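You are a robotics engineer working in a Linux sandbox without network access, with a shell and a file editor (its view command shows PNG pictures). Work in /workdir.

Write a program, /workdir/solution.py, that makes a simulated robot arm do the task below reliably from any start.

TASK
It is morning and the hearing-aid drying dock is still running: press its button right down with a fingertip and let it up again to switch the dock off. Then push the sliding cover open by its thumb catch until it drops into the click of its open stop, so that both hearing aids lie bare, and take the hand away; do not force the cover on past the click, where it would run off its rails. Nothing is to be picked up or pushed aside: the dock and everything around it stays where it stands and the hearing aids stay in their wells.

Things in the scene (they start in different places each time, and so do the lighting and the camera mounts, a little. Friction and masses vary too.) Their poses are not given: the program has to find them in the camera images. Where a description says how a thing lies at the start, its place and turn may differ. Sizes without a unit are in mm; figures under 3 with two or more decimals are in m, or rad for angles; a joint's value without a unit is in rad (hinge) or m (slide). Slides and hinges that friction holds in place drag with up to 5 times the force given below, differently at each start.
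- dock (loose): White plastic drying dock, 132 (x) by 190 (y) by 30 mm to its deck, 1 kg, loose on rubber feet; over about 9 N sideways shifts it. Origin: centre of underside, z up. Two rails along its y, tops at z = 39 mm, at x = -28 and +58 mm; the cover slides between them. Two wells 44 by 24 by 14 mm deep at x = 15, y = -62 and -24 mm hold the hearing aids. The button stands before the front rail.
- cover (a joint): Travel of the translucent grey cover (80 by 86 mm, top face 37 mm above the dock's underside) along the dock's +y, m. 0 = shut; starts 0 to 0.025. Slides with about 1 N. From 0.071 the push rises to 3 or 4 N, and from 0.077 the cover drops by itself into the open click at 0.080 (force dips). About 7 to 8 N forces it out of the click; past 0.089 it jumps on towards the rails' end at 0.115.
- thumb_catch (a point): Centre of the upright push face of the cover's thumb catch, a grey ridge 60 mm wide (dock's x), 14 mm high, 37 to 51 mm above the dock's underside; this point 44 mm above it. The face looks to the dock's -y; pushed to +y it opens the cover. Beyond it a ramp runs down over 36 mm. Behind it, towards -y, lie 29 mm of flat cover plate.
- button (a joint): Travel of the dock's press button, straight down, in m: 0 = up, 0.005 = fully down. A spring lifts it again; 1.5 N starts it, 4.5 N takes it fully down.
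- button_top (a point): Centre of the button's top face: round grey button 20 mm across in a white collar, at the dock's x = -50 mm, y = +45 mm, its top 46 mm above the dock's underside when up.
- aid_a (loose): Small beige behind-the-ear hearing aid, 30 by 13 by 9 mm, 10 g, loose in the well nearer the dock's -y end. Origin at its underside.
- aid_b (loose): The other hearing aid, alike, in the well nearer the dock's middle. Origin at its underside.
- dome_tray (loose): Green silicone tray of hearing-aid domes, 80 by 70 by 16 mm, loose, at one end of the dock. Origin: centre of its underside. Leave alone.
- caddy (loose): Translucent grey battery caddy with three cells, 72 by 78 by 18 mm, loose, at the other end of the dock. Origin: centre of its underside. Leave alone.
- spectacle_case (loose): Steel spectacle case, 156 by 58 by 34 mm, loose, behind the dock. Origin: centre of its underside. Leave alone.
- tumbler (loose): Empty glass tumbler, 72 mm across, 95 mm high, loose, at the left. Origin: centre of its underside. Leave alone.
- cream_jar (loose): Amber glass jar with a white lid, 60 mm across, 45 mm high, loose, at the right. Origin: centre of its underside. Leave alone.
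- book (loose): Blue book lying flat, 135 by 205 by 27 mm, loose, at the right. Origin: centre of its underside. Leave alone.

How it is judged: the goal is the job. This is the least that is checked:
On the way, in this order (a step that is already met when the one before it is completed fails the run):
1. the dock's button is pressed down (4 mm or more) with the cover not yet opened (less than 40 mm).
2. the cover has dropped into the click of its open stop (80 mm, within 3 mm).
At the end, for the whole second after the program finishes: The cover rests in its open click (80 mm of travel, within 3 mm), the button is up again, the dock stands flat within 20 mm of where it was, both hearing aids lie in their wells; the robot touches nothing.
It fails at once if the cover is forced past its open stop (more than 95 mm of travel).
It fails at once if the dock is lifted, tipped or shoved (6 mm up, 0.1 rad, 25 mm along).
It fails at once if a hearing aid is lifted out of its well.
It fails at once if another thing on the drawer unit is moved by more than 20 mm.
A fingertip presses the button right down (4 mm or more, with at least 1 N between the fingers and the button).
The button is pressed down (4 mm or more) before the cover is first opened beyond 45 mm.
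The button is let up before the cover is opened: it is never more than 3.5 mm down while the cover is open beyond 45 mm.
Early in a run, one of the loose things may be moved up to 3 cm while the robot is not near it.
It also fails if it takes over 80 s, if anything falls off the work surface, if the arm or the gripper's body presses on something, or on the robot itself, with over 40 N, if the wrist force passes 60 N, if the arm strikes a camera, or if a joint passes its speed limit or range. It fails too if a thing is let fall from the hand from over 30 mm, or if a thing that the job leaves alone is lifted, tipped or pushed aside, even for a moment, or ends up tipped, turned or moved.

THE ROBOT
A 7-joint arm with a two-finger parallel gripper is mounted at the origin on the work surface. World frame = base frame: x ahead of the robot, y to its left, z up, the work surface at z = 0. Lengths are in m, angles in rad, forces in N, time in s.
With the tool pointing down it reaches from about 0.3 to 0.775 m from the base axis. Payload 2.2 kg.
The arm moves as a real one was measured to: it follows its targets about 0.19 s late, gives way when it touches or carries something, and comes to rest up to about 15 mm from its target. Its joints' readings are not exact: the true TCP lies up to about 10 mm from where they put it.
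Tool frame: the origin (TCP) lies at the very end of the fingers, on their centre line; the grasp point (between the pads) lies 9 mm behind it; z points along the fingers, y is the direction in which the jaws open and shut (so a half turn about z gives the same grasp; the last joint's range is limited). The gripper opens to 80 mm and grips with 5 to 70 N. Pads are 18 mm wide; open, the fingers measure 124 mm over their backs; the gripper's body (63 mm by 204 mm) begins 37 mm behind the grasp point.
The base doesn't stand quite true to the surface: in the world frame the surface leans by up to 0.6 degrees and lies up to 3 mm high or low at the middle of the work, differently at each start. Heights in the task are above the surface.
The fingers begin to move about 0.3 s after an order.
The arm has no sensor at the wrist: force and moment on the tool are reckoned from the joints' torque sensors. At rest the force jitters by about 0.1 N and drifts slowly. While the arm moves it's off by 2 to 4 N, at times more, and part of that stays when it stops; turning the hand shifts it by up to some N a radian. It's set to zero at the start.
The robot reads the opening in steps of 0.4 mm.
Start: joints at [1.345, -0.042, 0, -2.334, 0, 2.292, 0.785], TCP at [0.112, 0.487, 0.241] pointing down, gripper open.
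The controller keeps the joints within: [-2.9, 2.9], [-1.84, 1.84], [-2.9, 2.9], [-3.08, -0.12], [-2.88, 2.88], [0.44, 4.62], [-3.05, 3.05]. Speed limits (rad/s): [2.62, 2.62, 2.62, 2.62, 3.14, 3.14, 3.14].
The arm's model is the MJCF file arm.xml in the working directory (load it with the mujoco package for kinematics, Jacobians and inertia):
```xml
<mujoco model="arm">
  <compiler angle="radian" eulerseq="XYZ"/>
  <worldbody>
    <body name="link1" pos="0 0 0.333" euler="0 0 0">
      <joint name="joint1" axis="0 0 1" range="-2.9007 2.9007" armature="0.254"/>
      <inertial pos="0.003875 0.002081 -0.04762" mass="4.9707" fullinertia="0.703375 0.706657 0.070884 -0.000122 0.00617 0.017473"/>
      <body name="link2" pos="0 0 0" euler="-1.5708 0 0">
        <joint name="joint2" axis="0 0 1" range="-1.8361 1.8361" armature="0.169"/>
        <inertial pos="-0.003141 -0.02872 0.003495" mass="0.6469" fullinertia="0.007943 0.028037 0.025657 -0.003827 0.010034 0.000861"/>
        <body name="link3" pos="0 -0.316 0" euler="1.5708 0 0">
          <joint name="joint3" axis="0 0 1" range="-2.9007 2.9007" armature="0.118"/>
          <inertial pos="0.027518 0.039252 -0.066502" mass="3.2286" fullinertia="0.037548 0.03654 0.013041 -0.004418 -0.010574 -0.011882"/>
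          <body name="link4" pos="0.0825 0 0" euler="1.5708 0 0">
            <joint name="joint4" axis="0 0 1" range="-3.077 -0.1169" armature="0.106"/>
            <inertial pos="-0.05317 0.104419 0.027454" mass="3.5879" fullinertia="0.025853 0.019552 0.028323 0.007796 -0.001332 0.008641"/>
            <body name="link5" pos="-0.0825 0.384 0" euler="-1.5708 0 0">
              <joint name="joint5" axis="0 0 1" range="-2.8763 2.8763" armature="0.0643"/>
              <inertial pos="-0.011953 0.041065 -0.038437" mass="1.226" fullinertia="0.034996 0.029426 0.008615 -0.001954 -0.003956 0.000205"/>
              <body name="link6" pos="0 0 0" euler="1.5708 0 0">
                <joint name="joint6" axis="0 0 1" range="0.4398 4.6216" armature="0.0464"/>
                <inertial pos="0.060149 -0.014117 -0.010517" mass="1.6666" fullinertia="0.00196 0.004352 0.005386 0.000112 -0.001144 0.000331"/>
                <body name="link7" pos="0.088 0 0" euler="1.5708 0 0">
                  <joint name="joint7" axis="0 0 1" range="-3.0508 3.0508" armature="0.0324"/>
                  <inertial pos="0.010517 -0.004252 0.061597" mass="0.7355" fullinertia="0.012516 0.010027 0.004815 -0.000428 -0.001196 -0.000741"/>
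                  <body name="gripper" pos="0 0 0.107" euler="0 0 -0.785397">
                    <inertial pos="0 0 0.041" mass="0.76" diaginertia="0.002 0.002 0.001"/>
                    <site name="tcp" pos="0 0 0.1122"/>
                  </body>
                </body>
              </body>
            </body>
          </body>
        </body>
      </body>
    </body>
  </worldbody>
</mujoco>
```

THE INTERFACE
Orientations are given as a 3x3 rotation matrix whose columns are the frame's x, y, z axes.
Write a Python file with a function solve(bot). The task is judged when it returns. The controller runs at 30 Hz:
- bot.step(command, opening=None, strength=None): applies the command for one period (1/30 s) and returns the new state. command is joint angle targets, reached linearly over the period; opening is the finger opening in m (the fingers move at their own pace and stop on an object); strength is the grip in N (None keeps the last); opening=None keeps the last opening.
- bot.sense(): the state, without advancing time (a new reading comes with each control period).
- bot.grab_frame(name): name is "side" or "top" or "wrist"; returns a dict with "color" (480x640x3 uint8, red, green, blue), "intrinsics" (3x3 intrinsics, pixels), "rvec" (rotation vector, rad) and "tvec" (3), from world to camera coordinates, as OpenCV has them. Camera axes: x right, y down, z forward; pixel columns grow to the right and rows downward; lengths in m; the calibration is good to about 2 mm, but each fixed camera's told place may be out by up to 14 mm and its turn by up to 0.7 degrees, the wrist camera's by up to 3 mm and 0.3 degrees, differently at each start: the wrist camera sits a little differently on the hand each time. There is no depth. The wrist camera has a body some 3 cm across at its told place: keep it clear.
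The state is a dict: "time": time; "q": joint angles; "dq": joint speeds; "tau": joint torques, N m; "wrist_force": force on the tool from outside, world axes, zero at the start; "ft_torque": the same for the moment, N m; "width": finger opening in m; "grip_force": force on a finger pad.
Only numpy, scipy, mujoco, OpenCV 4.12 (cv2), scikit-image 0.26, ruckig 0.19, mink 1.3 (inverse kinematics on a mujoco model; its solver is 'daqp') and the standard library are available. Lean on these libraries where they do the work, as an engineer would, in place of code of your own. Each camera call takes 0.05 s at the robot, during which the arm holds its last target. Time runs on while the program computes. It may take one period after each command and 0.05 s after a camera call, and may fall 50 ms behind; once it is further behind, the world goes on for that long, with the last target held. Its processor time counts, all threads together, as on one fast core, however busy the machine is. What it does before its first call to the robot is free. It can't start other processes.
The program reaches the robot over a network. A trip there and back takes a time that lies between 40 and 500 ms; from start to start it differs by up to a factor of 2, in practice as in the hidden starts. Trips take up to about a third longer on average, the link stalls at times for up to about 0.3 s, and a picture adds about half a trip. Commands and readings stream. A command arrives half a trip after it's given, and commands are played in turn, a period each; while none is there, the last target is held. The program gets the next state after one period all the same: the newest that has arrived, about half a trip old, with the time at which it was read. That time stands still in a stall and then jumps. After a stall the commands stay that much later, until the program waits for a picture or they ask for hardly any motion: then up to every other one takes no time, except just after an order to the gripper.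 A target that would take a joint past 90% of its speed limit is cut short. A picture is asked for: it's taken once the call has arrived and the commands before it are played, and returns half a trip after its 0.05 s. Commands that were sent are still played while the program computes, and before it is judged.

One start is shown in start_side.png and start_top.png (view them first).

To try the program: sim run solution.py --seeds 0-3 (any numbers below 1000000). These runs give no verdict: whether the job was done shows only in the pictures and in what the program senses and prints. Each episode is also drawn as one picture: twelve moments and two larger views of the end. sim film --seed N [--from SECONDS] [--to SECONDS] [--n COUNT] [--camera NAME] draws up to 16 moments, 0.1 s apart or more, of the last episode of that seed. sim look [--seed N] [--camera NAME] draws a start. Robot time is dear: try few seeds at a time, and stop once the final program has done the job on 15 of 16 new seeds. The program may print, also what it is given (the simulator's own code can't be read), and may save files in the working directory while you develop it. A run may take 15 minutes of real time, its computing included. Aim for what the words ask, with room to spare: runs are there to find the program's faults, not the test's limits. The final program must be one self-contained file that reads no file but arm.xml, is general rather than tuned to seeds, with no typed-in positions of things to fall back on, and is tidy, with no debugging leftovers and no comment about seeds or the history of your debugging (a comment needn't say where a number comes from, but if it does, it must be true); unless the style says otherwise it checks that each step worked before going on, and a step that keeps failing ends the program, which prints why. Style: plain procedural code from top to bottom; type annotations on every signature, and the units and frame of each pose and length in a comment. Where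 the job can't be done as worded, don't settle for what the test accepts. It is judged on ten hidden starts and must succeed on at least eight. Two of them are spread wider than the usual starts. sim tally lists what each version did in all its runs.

View /workdir/start_side.png

View /workdir/start_top.png

```bash
cd /workdir; ls -la; sim --help; sim run --help; sim film --help; sim look --help; nproc
```

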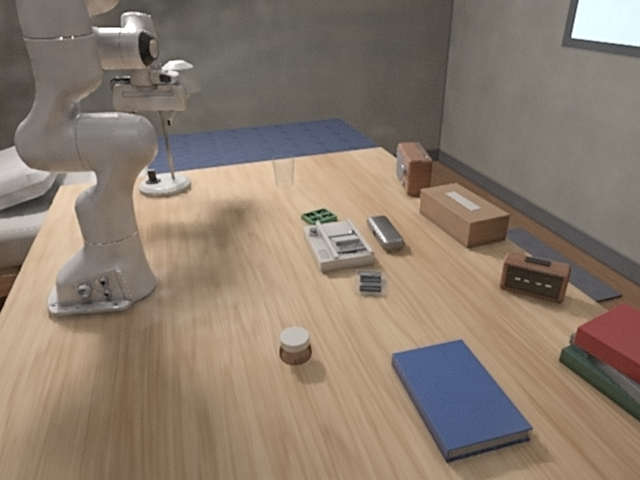

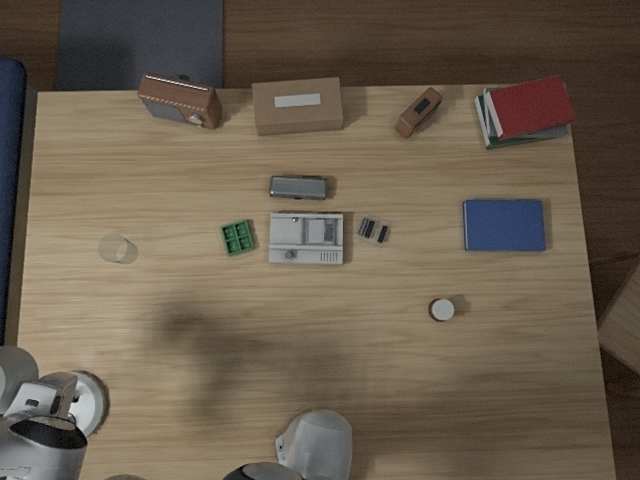

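```text
total 812
drwxr-xr-x  3 agent agent   4096 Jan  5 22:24 .
drwxr-xr-x 23 root  root    4096 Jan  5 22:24 ..
-rw-r--r--  1 agent agent   2539 Jan  1  1970 arm.xml
drwxr-xr-x  2 agent agent   4096 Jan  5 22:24 pics
-rw-r--r--  1 agent agent 408304 Jan  1  1970 start_side.png
-rw-r--r--  1 agent agent 404890 Jan  1  1970 start_top.png
usage: sim [-h] {run,look,film,tally} ...

positional arguments:
  {run,look,film,tally}

options:
  -h, --help            show this help message and exit
usage: sim run [-h] [--seeds SEEDS] [--film] program

positional arguments:
  program

options:
  -h, --help     show this help message and exit
  --seeds SEEDS
  --film
usage: sim film [-h] [--seed SEED] [--from START] [--to STOP] [--n N]
                [--camera CAMERA]

options:
  -h, --help       show this help message and exit
  --seed SEED
  --from START
  --to STOP
  --n N
  --camera CAMERA
usage: sim look [-h] [--seed SEED] [--camera CAMERA]

options:
  -h, --help       show this help message and exit
  --seed SEED
  --camera CAMERA
4
```

```bash
cd /workdir; for s in 0 1 2 3 4 5; do sim look --seed $s --camera top; done; sim look --seed 0 --camera wrist; ls pics; python -c "
import cv2
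a=cv2.imread('start_top.png')[170:290,220:400];b=cv2.imread('start_side.png')[190:310,260:440]
cv2.imwrite('pics/z.png',cv2.resize(cv2.vconcat([a,b]),None,fx=5,fy=5,interpolation=cv2.INTER_CUBIC))"
```

View /workdir/pics/z.png

```text
picture: /workdir/pics/look_1.png
picture: /workdir/pics/look_2.png
picture: /workdir/pics/look_3.png
picture: /workdir/pics/look_4.png
picture: /workdir/pics/look_5.png
picture: /workdir/pics/look_6.png
picture: /workdir/pics/look_7.png
look_1.png
look_2.png
look_3.png
look_4.png
look_5.png
look_6.png
look_7.png
```

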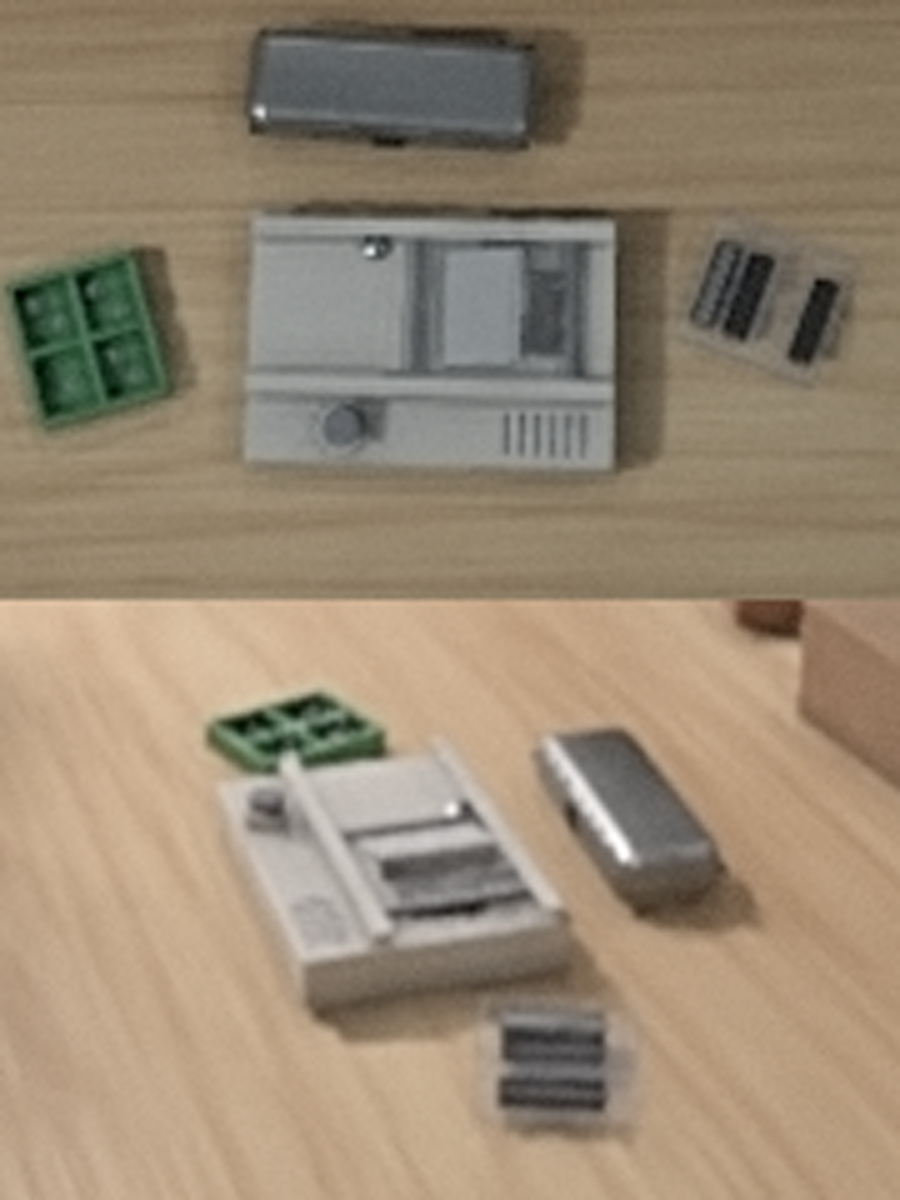

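```bash
cd /workdir; python -c "
import cv2
I=[cv2.imread(f'pics/look_{i}.png') for i in range(1,8)]
print([i.shape for i in I])
cv2.imwrite('pics/z.png',cv2.vconcat([cv2.hconcat(I[0:3]),cv2.hconcat(I[3:6])]))"
```

View /workdir/pics/z.png

View /workdir/pics/look_7.png

```text
[(480, 640, 3), (480, 640, 3), (480, 640, 3), (480, 640, 3), (480, 640, 3), (480, 640, 3), (480, 640, 3)]
```

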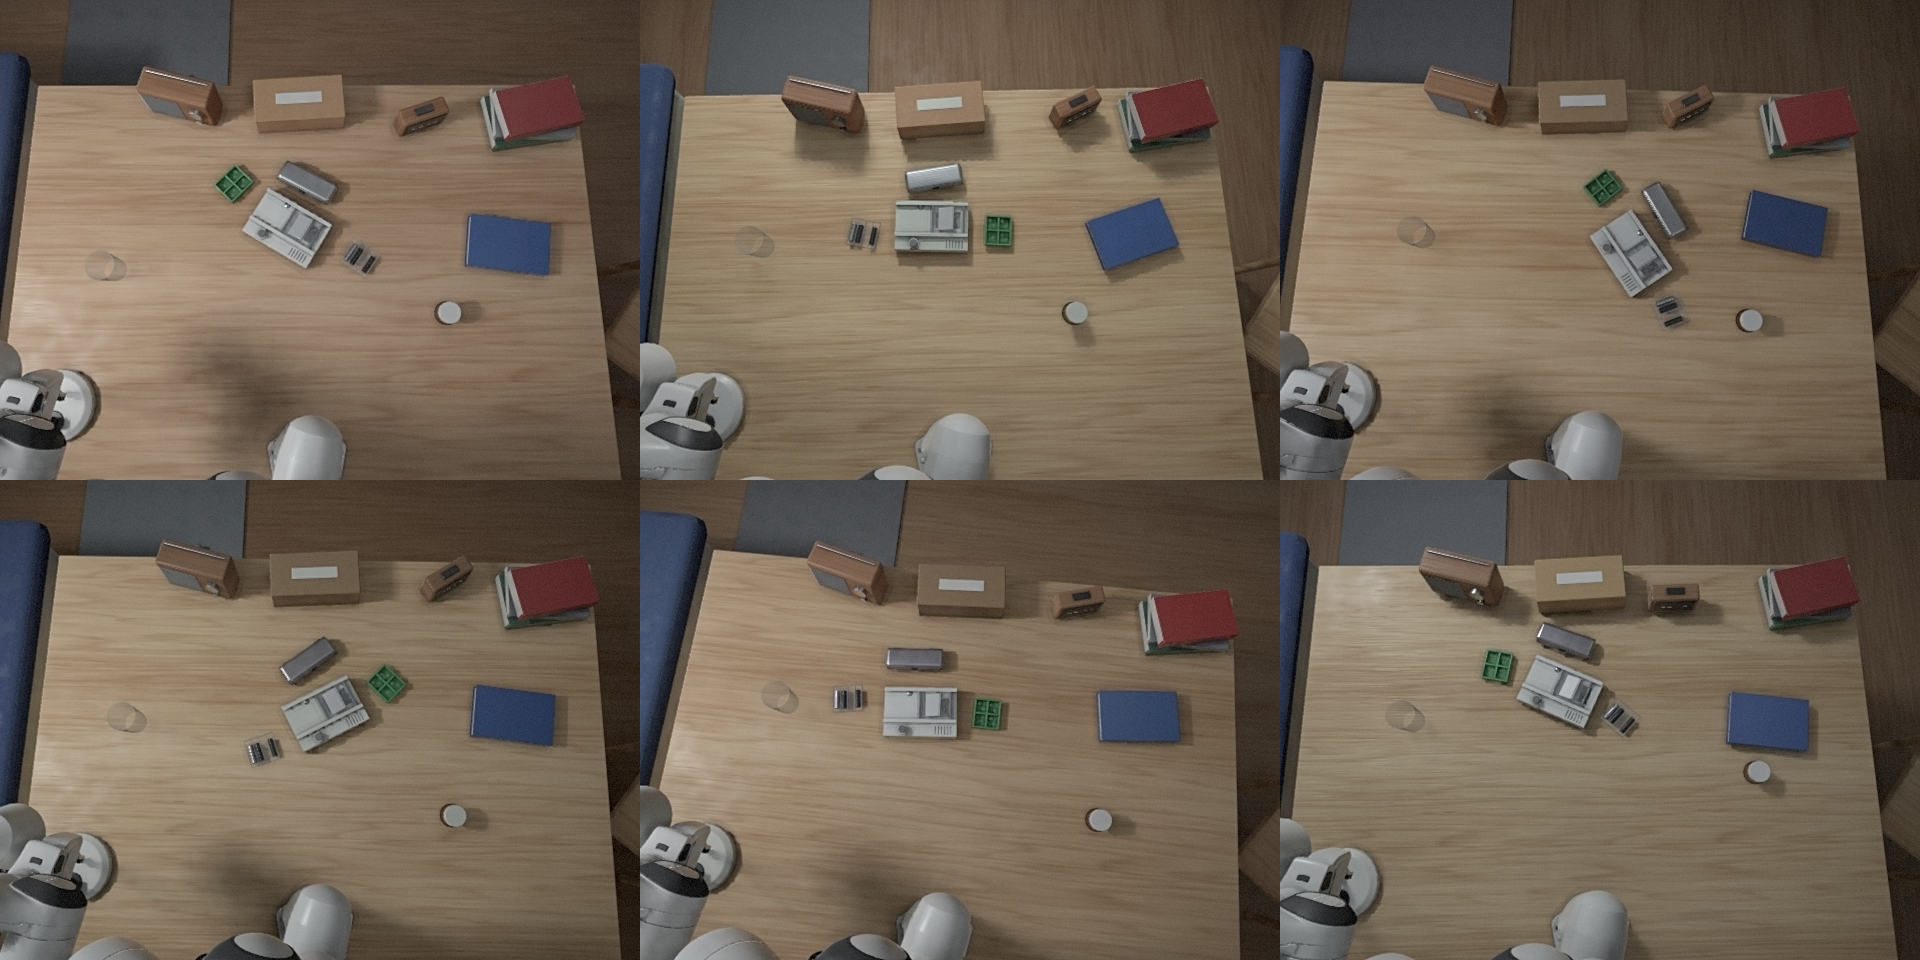

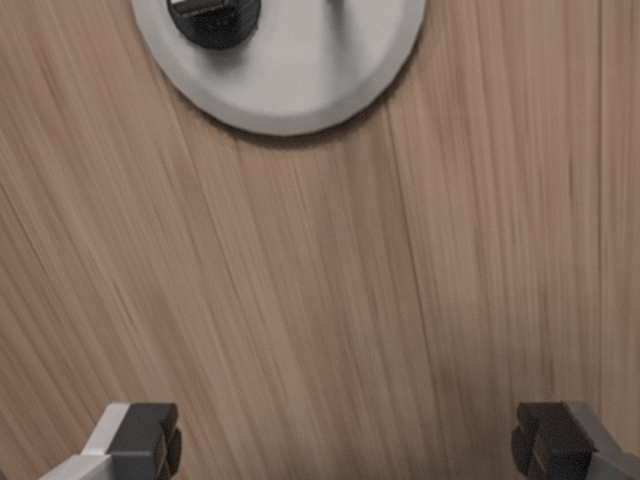

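```bash
mkdir -p /workdir/dev /workdir/data; cd /workdir; cat > dev/ex1.py <<'EOF'
import numpy as np, mujoco, cv2, pickle, time
from scipy.spatial.transform import Rotation as Rot
M=mujoco.MjModel.from_xml_path('arm.xml'); D=mujoco.MjData(M)
def fk(q):
    D.qpos[:]=q; mujoco.mj_kinematics(M,D); mujoco.mj_comPos(M,D)
    return D.site_xpos[0].copy(), D.site_xmat[0].reshape(3,3).copy()
def ik(p,R,q):
    q=q.copy()
    for _ in range(50):
        a,B=fk(q); e=np.r_[p-a,Rot.from_matrix(R@B.T).as_rotvec()]
        if np.linalg.norm(e)<1e-6: break
        J=np.zeros((6,7)); mujoco.mj_jacSite(M,D,J[:3],J[3:],0); J[:,2]=0
        d=np.linalg.pinv(J)@e; q+=d*min(1,.3/np.abs(d).max())
    return q
def down(y): 
    c,s=np.cos(y),np.sin(y); return np.array([[c,s,0],[s,-c,0],[0,0,-1.]])
def solve(bot):
    L=[];F=[]
    s=bot.sense(); qc=np.array(s['q'])
    def grab(n,tag):
        f=bot.grab_frame(n); F.append((tag,n,f,bot.sense(),len(L))); return f
    def step(q,**k):
        s=bot.step(q,**k); L.append((q.copy(),s)); return s
    def mv(q1,T,hold=30):
        nonlocal qc
        n=int(T*30)
        for i in range(1,n+1):
            u=i/n; step(qc+(q1-qc)*u**3*(10-15*u+6*u*u))
        qc=q1
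        for i in range(hold): step(qc)
    f=grab('top','s'); grab('side','s'); grab('wrist','s')
    hsv=cv2.cvtColor(cv2.GaussianBlur(f['color'],(0,0),1),cv2.COLOR_RGB2HSV)
    m=((hsv[...,1]<40)&(hsv[...,2]>60)).astype(np.uint8); m[:150]=0;m[340:]=0
    m=cv2.morphologyEx(m,cv2.MORPH_CLOSE,np.ones((3,3)));m=cv2.morphologyEx(m,cv2.MORPH_OPEN,np.ones((9,9)))
    c=max(cv2.findContours(m,cv2.RETR_EXTERNAL,cv2.CHAIN_APPROX_NONE)[0],key=cv2.contourArea)[:,0]
    R=cv2.Rodrigues(np.array(f['rvec']))[0]; C=-R.T@np.array(f['tvec'])
    r=(R.T@np.linalg.inv(f['intrinsics'])@np.c_[c,np.ones(len(c))].T).T
    P=C+r*((.03-C[2])/r[:,2:]); (x,y),(w,h),a=cv2.minAreaRect((P[:,:2]*1000).astype(np.float32))
    if w>h:a+=90
    a=np.radians((a+90)%180-90); print(x,y,w,h,a); ctr=np.array([x,y,0])/1000
    Rz=Rot.from_euler('z',a).as_matrix()
    step(qc,opening=0.0,strength=30)
    mv(ik(ctr+Rz@[-.05,0,.2],down(a),np.array([0,0,0,-2.3,0,2.3,.785])),3); grab('wrist','a'); grab('top','a');grab('side','a')
    mv(ik(ctr+Rz@[-.05,0,.13],down(a),qc),1.2); grab('wrist','b')
    mv(ik(ctr+Rz@[-.05,.045,.08],down(a),qc),1.2); grab('wrist','c')
    mv(ik(ctr+Rz@[.015,-.07,.085],down(a),qc),1.2); grab('wrist','d');grab('side','d')
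    p0=ctr+Rz@[.015,-.07,.085]
    for i in range(150):
        qc=ik(p0+Rz@[0,.09*i/150,0],down(a),qc); step(qc)
    mv(qc,.1); grab('wrist','e')
    mv(ik(ctr+Rz@[.015,-.07,.085],down(a+np.pi/2),qc),2); grab('wrist','f');grab('side','f')
    pickle.dump((L,F,ctr,a),open(f'data/ex1_{int(x)}.pkl','wb'))
EOF
sim run dev/ex1.py --seeds 0-1; ls data pics
```

```text
seed 0: ran (28.05 s)
  peaks (forces smoothed over 0.04 s; joint_speed as a share of its limit): {'wrist_N': 1.01, 'joint_speed': 0.5}
  printed:
    545.5474243164062 50.48450469970703 196.62484741210938 136.43438720703125 -0.5535240509772468
seed 1: ran (26.27 s)
  peaks (forces smoothed over 0.04 s; joint_speed as a share of its limit): {'wrist_N': 0.95, 'joint_speed': 0.51}
  printed:
    538.11083984375 64.40725708007812 191.3667449951172 133.7010040283203 -0.022261363551972353
seed 0 drawn, picture: /workdir/pics/film_2_0.png
seed 1 drawn, picture: /workdir/pics/film_2_1.png
2 run
data:
ex1_538.pkl
ex1_545.pkl

pics:
film_2_0.png
film_2_1.png
look_1.png
look_2.png
look_3.png
look_4.png
look_5.png
look_6.png
look_7.png
z.png
```

```bash
cd /workdir; cat > dev/an1.py <<'EOF'
import sys; sys.path.insert(0,'dev')
from ex1 import *
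np.set_printoptions(precision=4,suppress=True,linewidth=160)
for k in (545,538):
    L,F,ctr,a=pickle.load(open(f'data/ex1_{k}.pkl','rb'))
    W=[]
    for tag,n,f,s,i in F:
        R=cv2.Rodrigues(np.array(f['rvec']))[0]; C=-R.T@np.array(f['tvec'])
        if n=='wrist':
            p,B=fk(s['q']); print(tag,B.T@(C-p),Rot.from_matrix(B.T@R.T).as_rotvec(),s['width'],s['time']); W.append(f['color'][...,::-1])
            if tag=='s': print(B.T@R.T,f['intrinsics'],f.keys())
        elif tag=='s': print(n,C,f['intrinsics'])
    cv2.imwrite(f'pics/w{k}.png',cv2.vconcat([cv2.hconcat(W[:3]),cv2.hconcat(W[3:6])]))
    for q,s in L[::8]:
        p=fk(s['q'])[0]; print(round(s['time'],2),p*1000,(p-fk(q)[0])*1000,np.round(s['wrist_force'],2),np.round((s['q']-q)*1000,1)) if k==545 else 0
EOF
python dev/an1.py; python -c "import matplotlib; print(matplotlib.__version__)"
```

View /workdir/pics/w545.png

View /workdir/pics/w538.png

View /workdir/pics/film_2_0.png

```text
top [ 0.2841 -0.0295  1.1862] [[460.4088   0.     317.2316]
 [  0.     460.4088 243.2469]
 [  0.       0.       1.    ]]
side [ 0.1965 -0.9981  0.5754] [[479.698    0.     324.6771]
 [  0.     479.698  237.9854]
 [  0.       0.       1.    ]]
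s [ 0.0851 -0.0071 -0.0937] [-0.3085 -0.309   1.5491] 0.08034 1.3833
[[-0.0005 -0.9236 -0.3835]
 [ 1.     -0.0003 -0.0004]
 [ 0.0002 -0.3835  0.9236]] [[487.1252   0.     316.7542]
 [  0.     487.1252 237.1878]
 [  0.       0.       1.    ]] dict_keys(['color', 'intrinsics', 'rvec', 'tvec'])
a [ 0.0851 -0.007  -0.0937] [-0.3085 -0.309   1.5491] 0.00039 5.9917
b [ 0.0851 -0.0071 -0.0937] [-0.3085 -0.309   1.5491] 0.00039 9.7667
c [ 0.0851 -0.0071 -0.0937] [-0.3085 -0.309   1.5491] 0.00039 12.475
d [ 0.0851 -0.0071 -0.0937] [-0.3085 -0.309   1.5491] 0.00039 15.1667
e [ 0.0851 -0.0071 -0.0937] [-0.3085 -0.309   1.5491] 0.00039 22.475
f [ 0.0851 -0.0071 -0.0937] [-0.3085 -0.309   1.5491] 0.00039 26.1083
1.41 [111.6257 485.9514 239.877 ] [0.001  0.0018 0.0006] [ 0.25 -0.09  0.02] [ 0.  0. -0.  0.  0.  0. -0.]
1.72 [111.6254 485.9483 239.8753] [-3.5632  0.7547  0.2402] [ 0.27 -0.05  0.02] [ 7.3 -0.6 -0.   0.  -0.  -0.6 -4.3]
1.96 [111.4755 485.303  239.1856] [-24.6524   5.1095   0.9763] [ 0.54  1.03 -0.54] [ 50.4  -4.    0.   -1.5   0.   -4.2 -29.8]
2.23 [114.0142 484.0497 238.5168] [-67.3951  18.0566   3.4521] [-2.78  1.25 -0.82] [139.9 -11.5   0.   -2.9   0.  -12.2 -84.6]
2.48 [133.0205 478.8853 237.9399] [-114.7699   42.9277    7.7064] [-1.76  0.28 -0.93] [ 246.4  -22.3   -0.5   -3.1    0.   -24.4 -149.9]
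2.77 [183.592  461.1848 234.684 ] [-140.2458   76.1309   10.5227] [-0.73  1.38 -1.02] [ 324.3  -30.2   -4.    -2.7    0.   -39.7 -200.9]
3.05 [243.5684 432.6843 230.1903] [-150.9224  117.666    12.6333] [ 2.34 -0.66 -1.66] [ 390.7  -35.9   -6.5   -2.3    0.   -51.1 -247.9]
3.32 [314.191  386.7253 224.6133] [-133.6822  150.4716   13.373 ] [ 2.47 -0.71  0.56] [ 411.7  -37.2   -8.6   -1.9    0.   -52.5 -257.4]
3.59 [389.4496 313.8021 217.0617] [-90.9022 149.8462  11.0812] [ 5.2  -2.7  -1.34] [ 360.5  -31.5  -11.1   -1.6    0.   -47.9 -238.4]
3.85 [441.6031 237.9054 210.8223] [-54.4312 126.6802   8.491 ] [ 5.17 -6.72  0.23] [ 285.3  -25.1  -11.7   -1.4    0.   -42.3 -196. ]
4.1 [472.6047 171.2147 206.0015] [-29.21    87.545    5.5371] [ 5.28 -8.35 -0.84] [ 194.1  -18.1  -11.7   -1.3    0.   -35.7 -140.3]
4.35 [489.412  117.8545 202.3334] [-13.5909  41.022    2.3292] [  5.01 -10.15  -2.12] [ 96.5 -10.4 -11.7  -1.3   0.  -28.4 -80.6]
4.6 [496.3389  86.326  200.1788] [-6.6747  9.5571  0.1788] [ 4.5  -9.61 -0.34] [ 32.6  -5.4 -11.7  -1.3   0.  -23.6 -38.3]
4.84 [498.1917  75.7909 199.48  ] [-4.8218 -0.978  -0.5199] [ 4.49 -9.78 -0.51] [ 11.3  -3.7 -11.7  -1.3   0.  -22.  -18.9]
5.17 [498.2983  75.2545 199.4564] [-4.7152 -1.5144 -0.5436] [  3.8  -10.    -0.85] [ 10.2  -3.6 -11.7  -1.3   0.  -21.9 -12.3]
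5.45 [498.2988  75.2526 199.4543] [-4.7147 -1.5163 -0.5457] [ 3.86 -9.96 -0.75] [ 10.2  -3.6 -11.7  -1.3   0.  -21.9 -11.9]
7.27 [498.2986  75.2538 199.4541] [-5.1249 -1.5777  4.8387] [ 3.95 -9.71 -0.9 ] [ 10.2 -14.7 -11.7   1.    0.  -35.2 -11.8]
7.53 [498.2963  75.2535 199.4523] [-6.1028 -1.7268 27.3671] [ 4.09 -9.81 -0.92] [ 10.2 -61.2 -11.7  10.4   0.  -91.1 -11.8]
7.82 [499.2273  75.3859 196.4656] [-4.7416 -1.5288 51.8972] [  4.81 -11.19   0.62] [  10.2 -111.1  -11.7   21.5    0.  -150.1  -11.8]
8.07 [500.0533  75.4427 177.6127] [-3.0257 -1.3362 46.8146] [ 5.25 -9.97  0.39] [  10.2 -102.1  -11.7   17.5    0.  -135.8  -11.8]
8.34 [499.7083  75.2742 148.1138] [-3.3052 -1.4947 18.1138] [  4.55 -11.38   0.91] [ 10.2 -42.4 -11.7   6.5   0.  -67.8 -11.8]
8.62 [499.4328  75.1445 129.8796] [-3.5807 -1.6244 -0.1205] [  4.55 -11.73  -0.23] [ 10.2  -1.7 -11.7   3.7   0.  -27.  -11.8]
8.87 [499.6597  75.1704 128.3387] [-3.3538 -1.5986 -1.6613] [  4.5  -10.63   0.62] [ 10.2   2.1 -11.7   3.7   0.  -22.5 -11.7]
9.12 [499.7089  75.1763 128.3586] [-3.3047 -1.5926 -1.6414] [  4.27 -11.02   0.63] [ 10.2   2.1 -11.7   3.7   0.  -22.3 -11.7]
9.97 [499.7133  75.1766 128.361 ] [-4.3009 -2.9101 -0.0007] [  4.25 -11.26   0.75] [  8.   -4.3 -11.7  -0.2   0.  -24.8 -14. ]
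10.24 [499.7113  75.1783 128.3566] [-11.3617 -12.7796  12.4534] [  4.4  -11.2    0.86] [ -8.7 -52.3 -11.7 -29.3   0.  -43.7 -30.7]
10.48 [499.9818  75.4473 128.2567] [-20.6513 -27.9689  32.5269] [  4.35 -10.39   0.74] [ -34.4 -125.3  -11.2  -73.8    0.   -70.8  -55.2]
10.78 [502.0188  82.316  118.349 ] [-23.9808 -31.3432  36.4438] [  3.52 -11.58   1.23] [ -47.8 -144.5   -2.3  -95.9    0.   -64.3  -58.1]
10.99 [507.9365  93.2822 103.7893] [-18.733  -21.7672  23.7893] [  4.95 -11.3   -0.25] [-33.2 -99.8  -0.2 -72.3   0.  -43.7 -41.7]
11.28 [515.6537 107.2876  84.2155] [-11.0159  -7.7618   4.2155] [  3.89 -11.21  -0.61] [-10.  -30.9   0.  -30.9   0.  -18.9 -19.1]
11.57 [518.8893 110.3063  78.8351] [-7.7803 -4.7431 -1.1649] [  4.23 -10.63  -0.56] [ -5.6 -10.    0.  -15.3   0.  -14.6 -14.4]
11.84 [519.631  110.4675  79.3287] [-7.0385 -4.5818 -0.6713] [  4.45 -11.2   -0.36] [ -5.6 -10.    0.  -13.8   0.  -14.6 -14.4]
12.6 [519.6339 110.4631  79.3307] [-7.1696 -3.0407 -0.73  ] [  4.83 -10.87  -0.53] [ -2.8  -9.4   0.  -13.1   0.  -14.8 -11.5]
12.88 [519.6335 110.4648  79.331 ] [-8.7564 23.5053 -1.7626] [  4.78 -10.82  -0.51] [ 46.3   0.    0.   -0.6   0.  -17.8  37.6]
13.12 [519.6396 110.4425  79.3312] [-7.9262 75.7234 -3.7494] [  4.82 -10.79  -0.43] [143.7  18.7   0.   24.1   0.  -23.8 135. ]
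13.33 [521.3659 101.9761  79.3306] [ -1.7098 109.0751  -5.3063] [ 2.24 -8.21 -0.48] [207.1  34.   -0.4  44.3   0.  -28.8 209.5]
13.66 [528.1075  41.6144  78.3067] [ 6.5982 58.5625 -6.6933] [ 4.58 -9.24 -0.21] [116.5  37.6  -4.8  45.9   0.  -29.2 125.2]
13.92 [525.6423  -5.229   76.4867] [ 4.133  11.7192 -8.5133] [  4.02 -12.    -1.37] [ 28.   34.3  -5.   33.7   0.  -22.8  40.1]
14.21 [522.7366 -17.9331  77.8395] [ 1.2272 -0.985  -7.1605] [ 4.69 -9.76 -0.85] [  3.5  25.6  -4.8  23.6   0.  -21.   14.1]
14.44 [522.3878 -17.9136  78.1671] [ 0.8785 -0.9655 -6.833 ] [  4.73 -10.36  -0.96] [  3.5  24.   -4.8  22.1   0.  -20.8  13.6]
15.83 [522.3208 -17.9151  78.114 ] [ 0.4963 -1.4776 -6.8859] [  4.67 -10.77  -1.1 ] [  2.5  23.4  -4.8  20.9   0.  -20.2  12.6]
16.11 [522.3214 -17.9093  78.1136] [-2.0264 -5.555  -6.8863] [  4.61 -10.72  -1.13] [ -5.4  18.4  -4.8  12.4   0.  -16.7   4.6]
16.38 [522.3495 -17.5669  78.1204] [-4.5217 -9.2959 -6.8795] [  4.16 -10.92  -1.18] [-13.2  13.4  -4.2   3.7   0.  -13.   -3.2]
16.6 [522.4653 -15.3223  78.1354] [ -6.9291 -11.1345  -6.8646] [  5.09 -10.72  -1.03] [-20.1   8.3  -1.2  -5.1   0.   -9.1 -11. ]
16.9 [522.6334 -11.3996  78.1618] [ -9.2843 -11.2951  -6.8382] [  5.66 -12.68  -0.67] [-20.9   3.1  -0.6 -14.    0.   -5.  -18.7]
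17.15 [523.8726  -7.9999  78.9167] [-10.5684 -11.9787  -6.0832] [  3.89 -11.92  -0.74] [-22.   -2.1  -0.6 -20.8   0.   -1.2 -26.4]
17.45 [526.4035  -3.6824  80.5296] [-10.5608 -11.7443  -4.4704] [  3.13 -13.84  -1.48] [-21.3  -7.5  -0.6 -25.3   0.    2.7 -30. ]
17.69 [528.3647   0.0264  81.8038] [-11.1229 -12.1189  -3.1962] [  3.06 -11.52  -1.49] [-21.8 -12.9  -0.6 -30.9   0.    6.6 -30.8]
17.98 [530.6557   4.3222  83.329 ] [-11.3553 -11.9063  -1.671 ] [  4.19 -12.42  -0.33] [-21.1 -18.4  -0.6 -35.9   0.   10.7 -30.2]
18.22 [532.6342   7.969   84.5723] [-11.9    -12.3427  -0.4277] [  3.26 -12.51  -1.57] [-21.6 -23.6  -0.6 -41.5   0.   14.7 -30.8]
18.46 [534.9293  11.6338  84.802 ] [-12.1283 -12.7612  -0.198 ] [  4.62 -12.72   0.36] [-22.1 -25.6  -0.6 -45.    0.   18.9 -31.3]
18.76 [538.0375  16.0948  84.4423] [-11.5433 -12.3835  -0.5577] [  3.38 -11.6   -0.97] [-21.2 -24.4  -0.6 -45.3   0.   23.1 -30.5]
19.05 [540.9942  20.1683  84.2866] [-11.11   -12.3932  -0.7134] [  5.33 -12.7   -0.91] [-21.  -24.1  -0.6 -46.4   0.   27.4 -30.2]
19.28 [543.4937  23.7801  84.1687] [-11.1338 -12.8646  -0.8313] [  3.92 -11.47  -1.17] [-21.6 -24.8  -0.6 -49.    0.   31.8 -30.9]
19.51 [545.9113  27.227   84.0178] [-11.2394 -13.501   -0.9821] [  4.44 -11.53  -0.52] [-22.5 -25.6  -0.6 -51.8   0.   36.2 -31.8]
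19.8 [548.754   31.6497  83.918 ] [-10.92   -13.1615  -1.082 ] [  4.25 -11.82  -0.02] [-21.6 -25.2  -0.6 -51.8   0.   37.4 -31. ]
20.09 [551.5334  36.0748  83.9586] [-10.6639 -12.8197  -1.0414] [  4.41 -10.45  -0.32] [-20.8 -25.   -0.6 -51.3   0.   37.1 -30.1]
20.34 [553.9047  39.8689  83.9533] [-10.816  -13.1088  -1.0467] [  3.98 -12.74  -0.38] [-21.  -25.7  -0.6 -52.4   0.   37.6 -30.4]
20.65 [556.8301  44.5431  83.9422] [-10.4138 -12.5179  -1.0578] [  5.14 -11.98  -1.12] [-19.8 -25.   -0.6 -51.3   0.   37.1 -29.2]
20.91 [559.2802  48.4675  83.9359] [ -9.2254 -10.635   -1.0641] [  3.17 -11.99  -1.53] [-16.5 -22.3  -0.6 -46.5   0.   35.  -25.9]
21.17 [561.7296  52.3858  83.9283] [-6.776  -6.7168 -1.0716] [  3.69 -11.61   0.34] [ -9.9 -16.3  -0.6 -36.1   0.   30.4 -19.3]
21.43 [563.5652  55.2962  83.762 ] [-4.9404 -3.8064 -1.238 ] [  4.5  -10.71   0.12] [ -5.1 -11.5  -0.6 -28.2   0.   27.3 -14.7]
21.72 [563.7717  55.3918  83.5644] [-4.7339 -3.7108 -1.4355] [  4.27 -10.74  -0.86] [ -5.  -10.5  -0.6 -27.2   0.   27.  -14.6]
22.57 [563.787   55.388   83.5794] [-4.6727 -3.6193 -1.4212] [  4.28 -10.46  -0.7 ] [ -4.8 -10.4  -0.6 -26.9   0.   26.9 -12.6]
22.85 [563.7863  55.3922  83.5792] [-2.8844  0.0571 -1.4453] [  4.35 -10.41  -0.78] [  1.3  -5.7  -0.6 -18.8   0.   23.4  63.8]
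23.12 [563.7854  55.3901  83.5766] [ 2.9073 11.3812 -1.5083] [  4.28 -10.6   -0.6 ] [ 20.3   8.9  -0.6   6.7   0.   12.6 302.6]
23.39 [563.7798  55.3811  83.576 ] [12.6597 28.7836 -1.5603] [  3.76 -11.41  -0.58] [ 50.4  32.   -0.6  46.8   0.   -4.4 611.7]
23.66 [562.1715  48.631   81.9892] [22.7719 40.7123 -3.1396] [ 6.05 -8.27 -0.28] [ 72.3  57.8  -0.6  87.2   0.  -23.5 824.3]
23.93 [554.5706  29.7165  76.7507] [25.5535 36.6996 -8.3189] [ 6.66 -5.37 -0.43] [ 67.4  76.6  -0.6 105.6   0.  -39.3 810.2]
24.06 [549.068   19.5981  76.053 ] [26.1293 34.6973 -8.9619] [ 5.37 -4.66 -1.61] [ 65.2  79.8  -0.6 110.4   0.  -48.  799.5]
24.46 [533.0758  -4.452   77.8262] [11.5639 12.4932 -7.1739] [ 3.01 -0.92 -1.91] [ 24.8  45.3  -0.6  57.2   0.  -31.7 318.5]
24.68 [529.4877  -7.0076  78.3423] [ 7.9783  9.9407 -6.6577] [3.27 0.33 0.09] [ 19.9  36.7  -0.6  43.9   0.  -26.5 204.2]
24.98 [524.4951 -13.3647  78.0081] [ 2.9857  3.5836 -6.9919] [ 3.18 -0.27 -0.92] [  7.7  27.6  -0.6  26.8   0.  -18.7  51.9]
25.26 [523.2888 -14.7008  78.4332] [ 1.7794  2.2475 -6.5668] [ 2.29  0.42 -1.31] [  5.1  24.1  -0.6  22.2   0.  -17.3  19.4]
top [ 0.2664 -0.0086  1.1999] [[460.4088   0.     317.2316]
 [  0.     460.4088 243.2469]
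 [  0.       0.       1.    ]]
side [ 0.2011 -0.9811  0.5963] [[479.698    0.     324.6771]
 [  0.     479.698  237.9854]
 [  0.       0.       1.    ]]
s [ 0.0851 -0.007  -0.0937] [-0.3085 -0.309   1.5491] 0.08034 0.9667
[[-0.0005 -0.9236 -0.3835]
 [ 1.     -0.0003 -0.0004]
 [ 0.0002 -0.3835  0.9236]] [[487.1252   0.     316.7542]
 [  0.     487.1252 237.1878]
 [  0.       0.       1.    ]] dict_keys(['color', 'intrinsics', 'rvec', 'tvec'])
a [ 0.0851 -0.007  -0.0937] [-0.3085 -0.309   1.5491] 0.00039 5.4917
b [ 0.0851 -0.007  -0.0937] [-0.3085 -0.309   1.5491] 0.00039 8.9
c [ 0.0851 -0.007  -0.0937] [-0.3085 -0.309   1.5491] 0.00039 11.5
d [ 0.0851 -0.007  -0.0937] [-0.3085 -0.309   1.5491] 0.00039 14.15
e [ 0.0851 -0.0071 -0.0937] [-0.3085 -0.309   1.5491] 0.00039 20.9917
f [ 0.0851 -0.007  -0.0937] [-0.3085 -0.309   1.5491] 0.00039 24.4833
Traceback (most recent call last):
  File "<string>", line 1, in <module>
    import matplotlib; print(matplotlib.__version__)
    ^^^^^^^^^^^^^^^^^
ModuleNotFoundError: No module named 'matplotlib'
```

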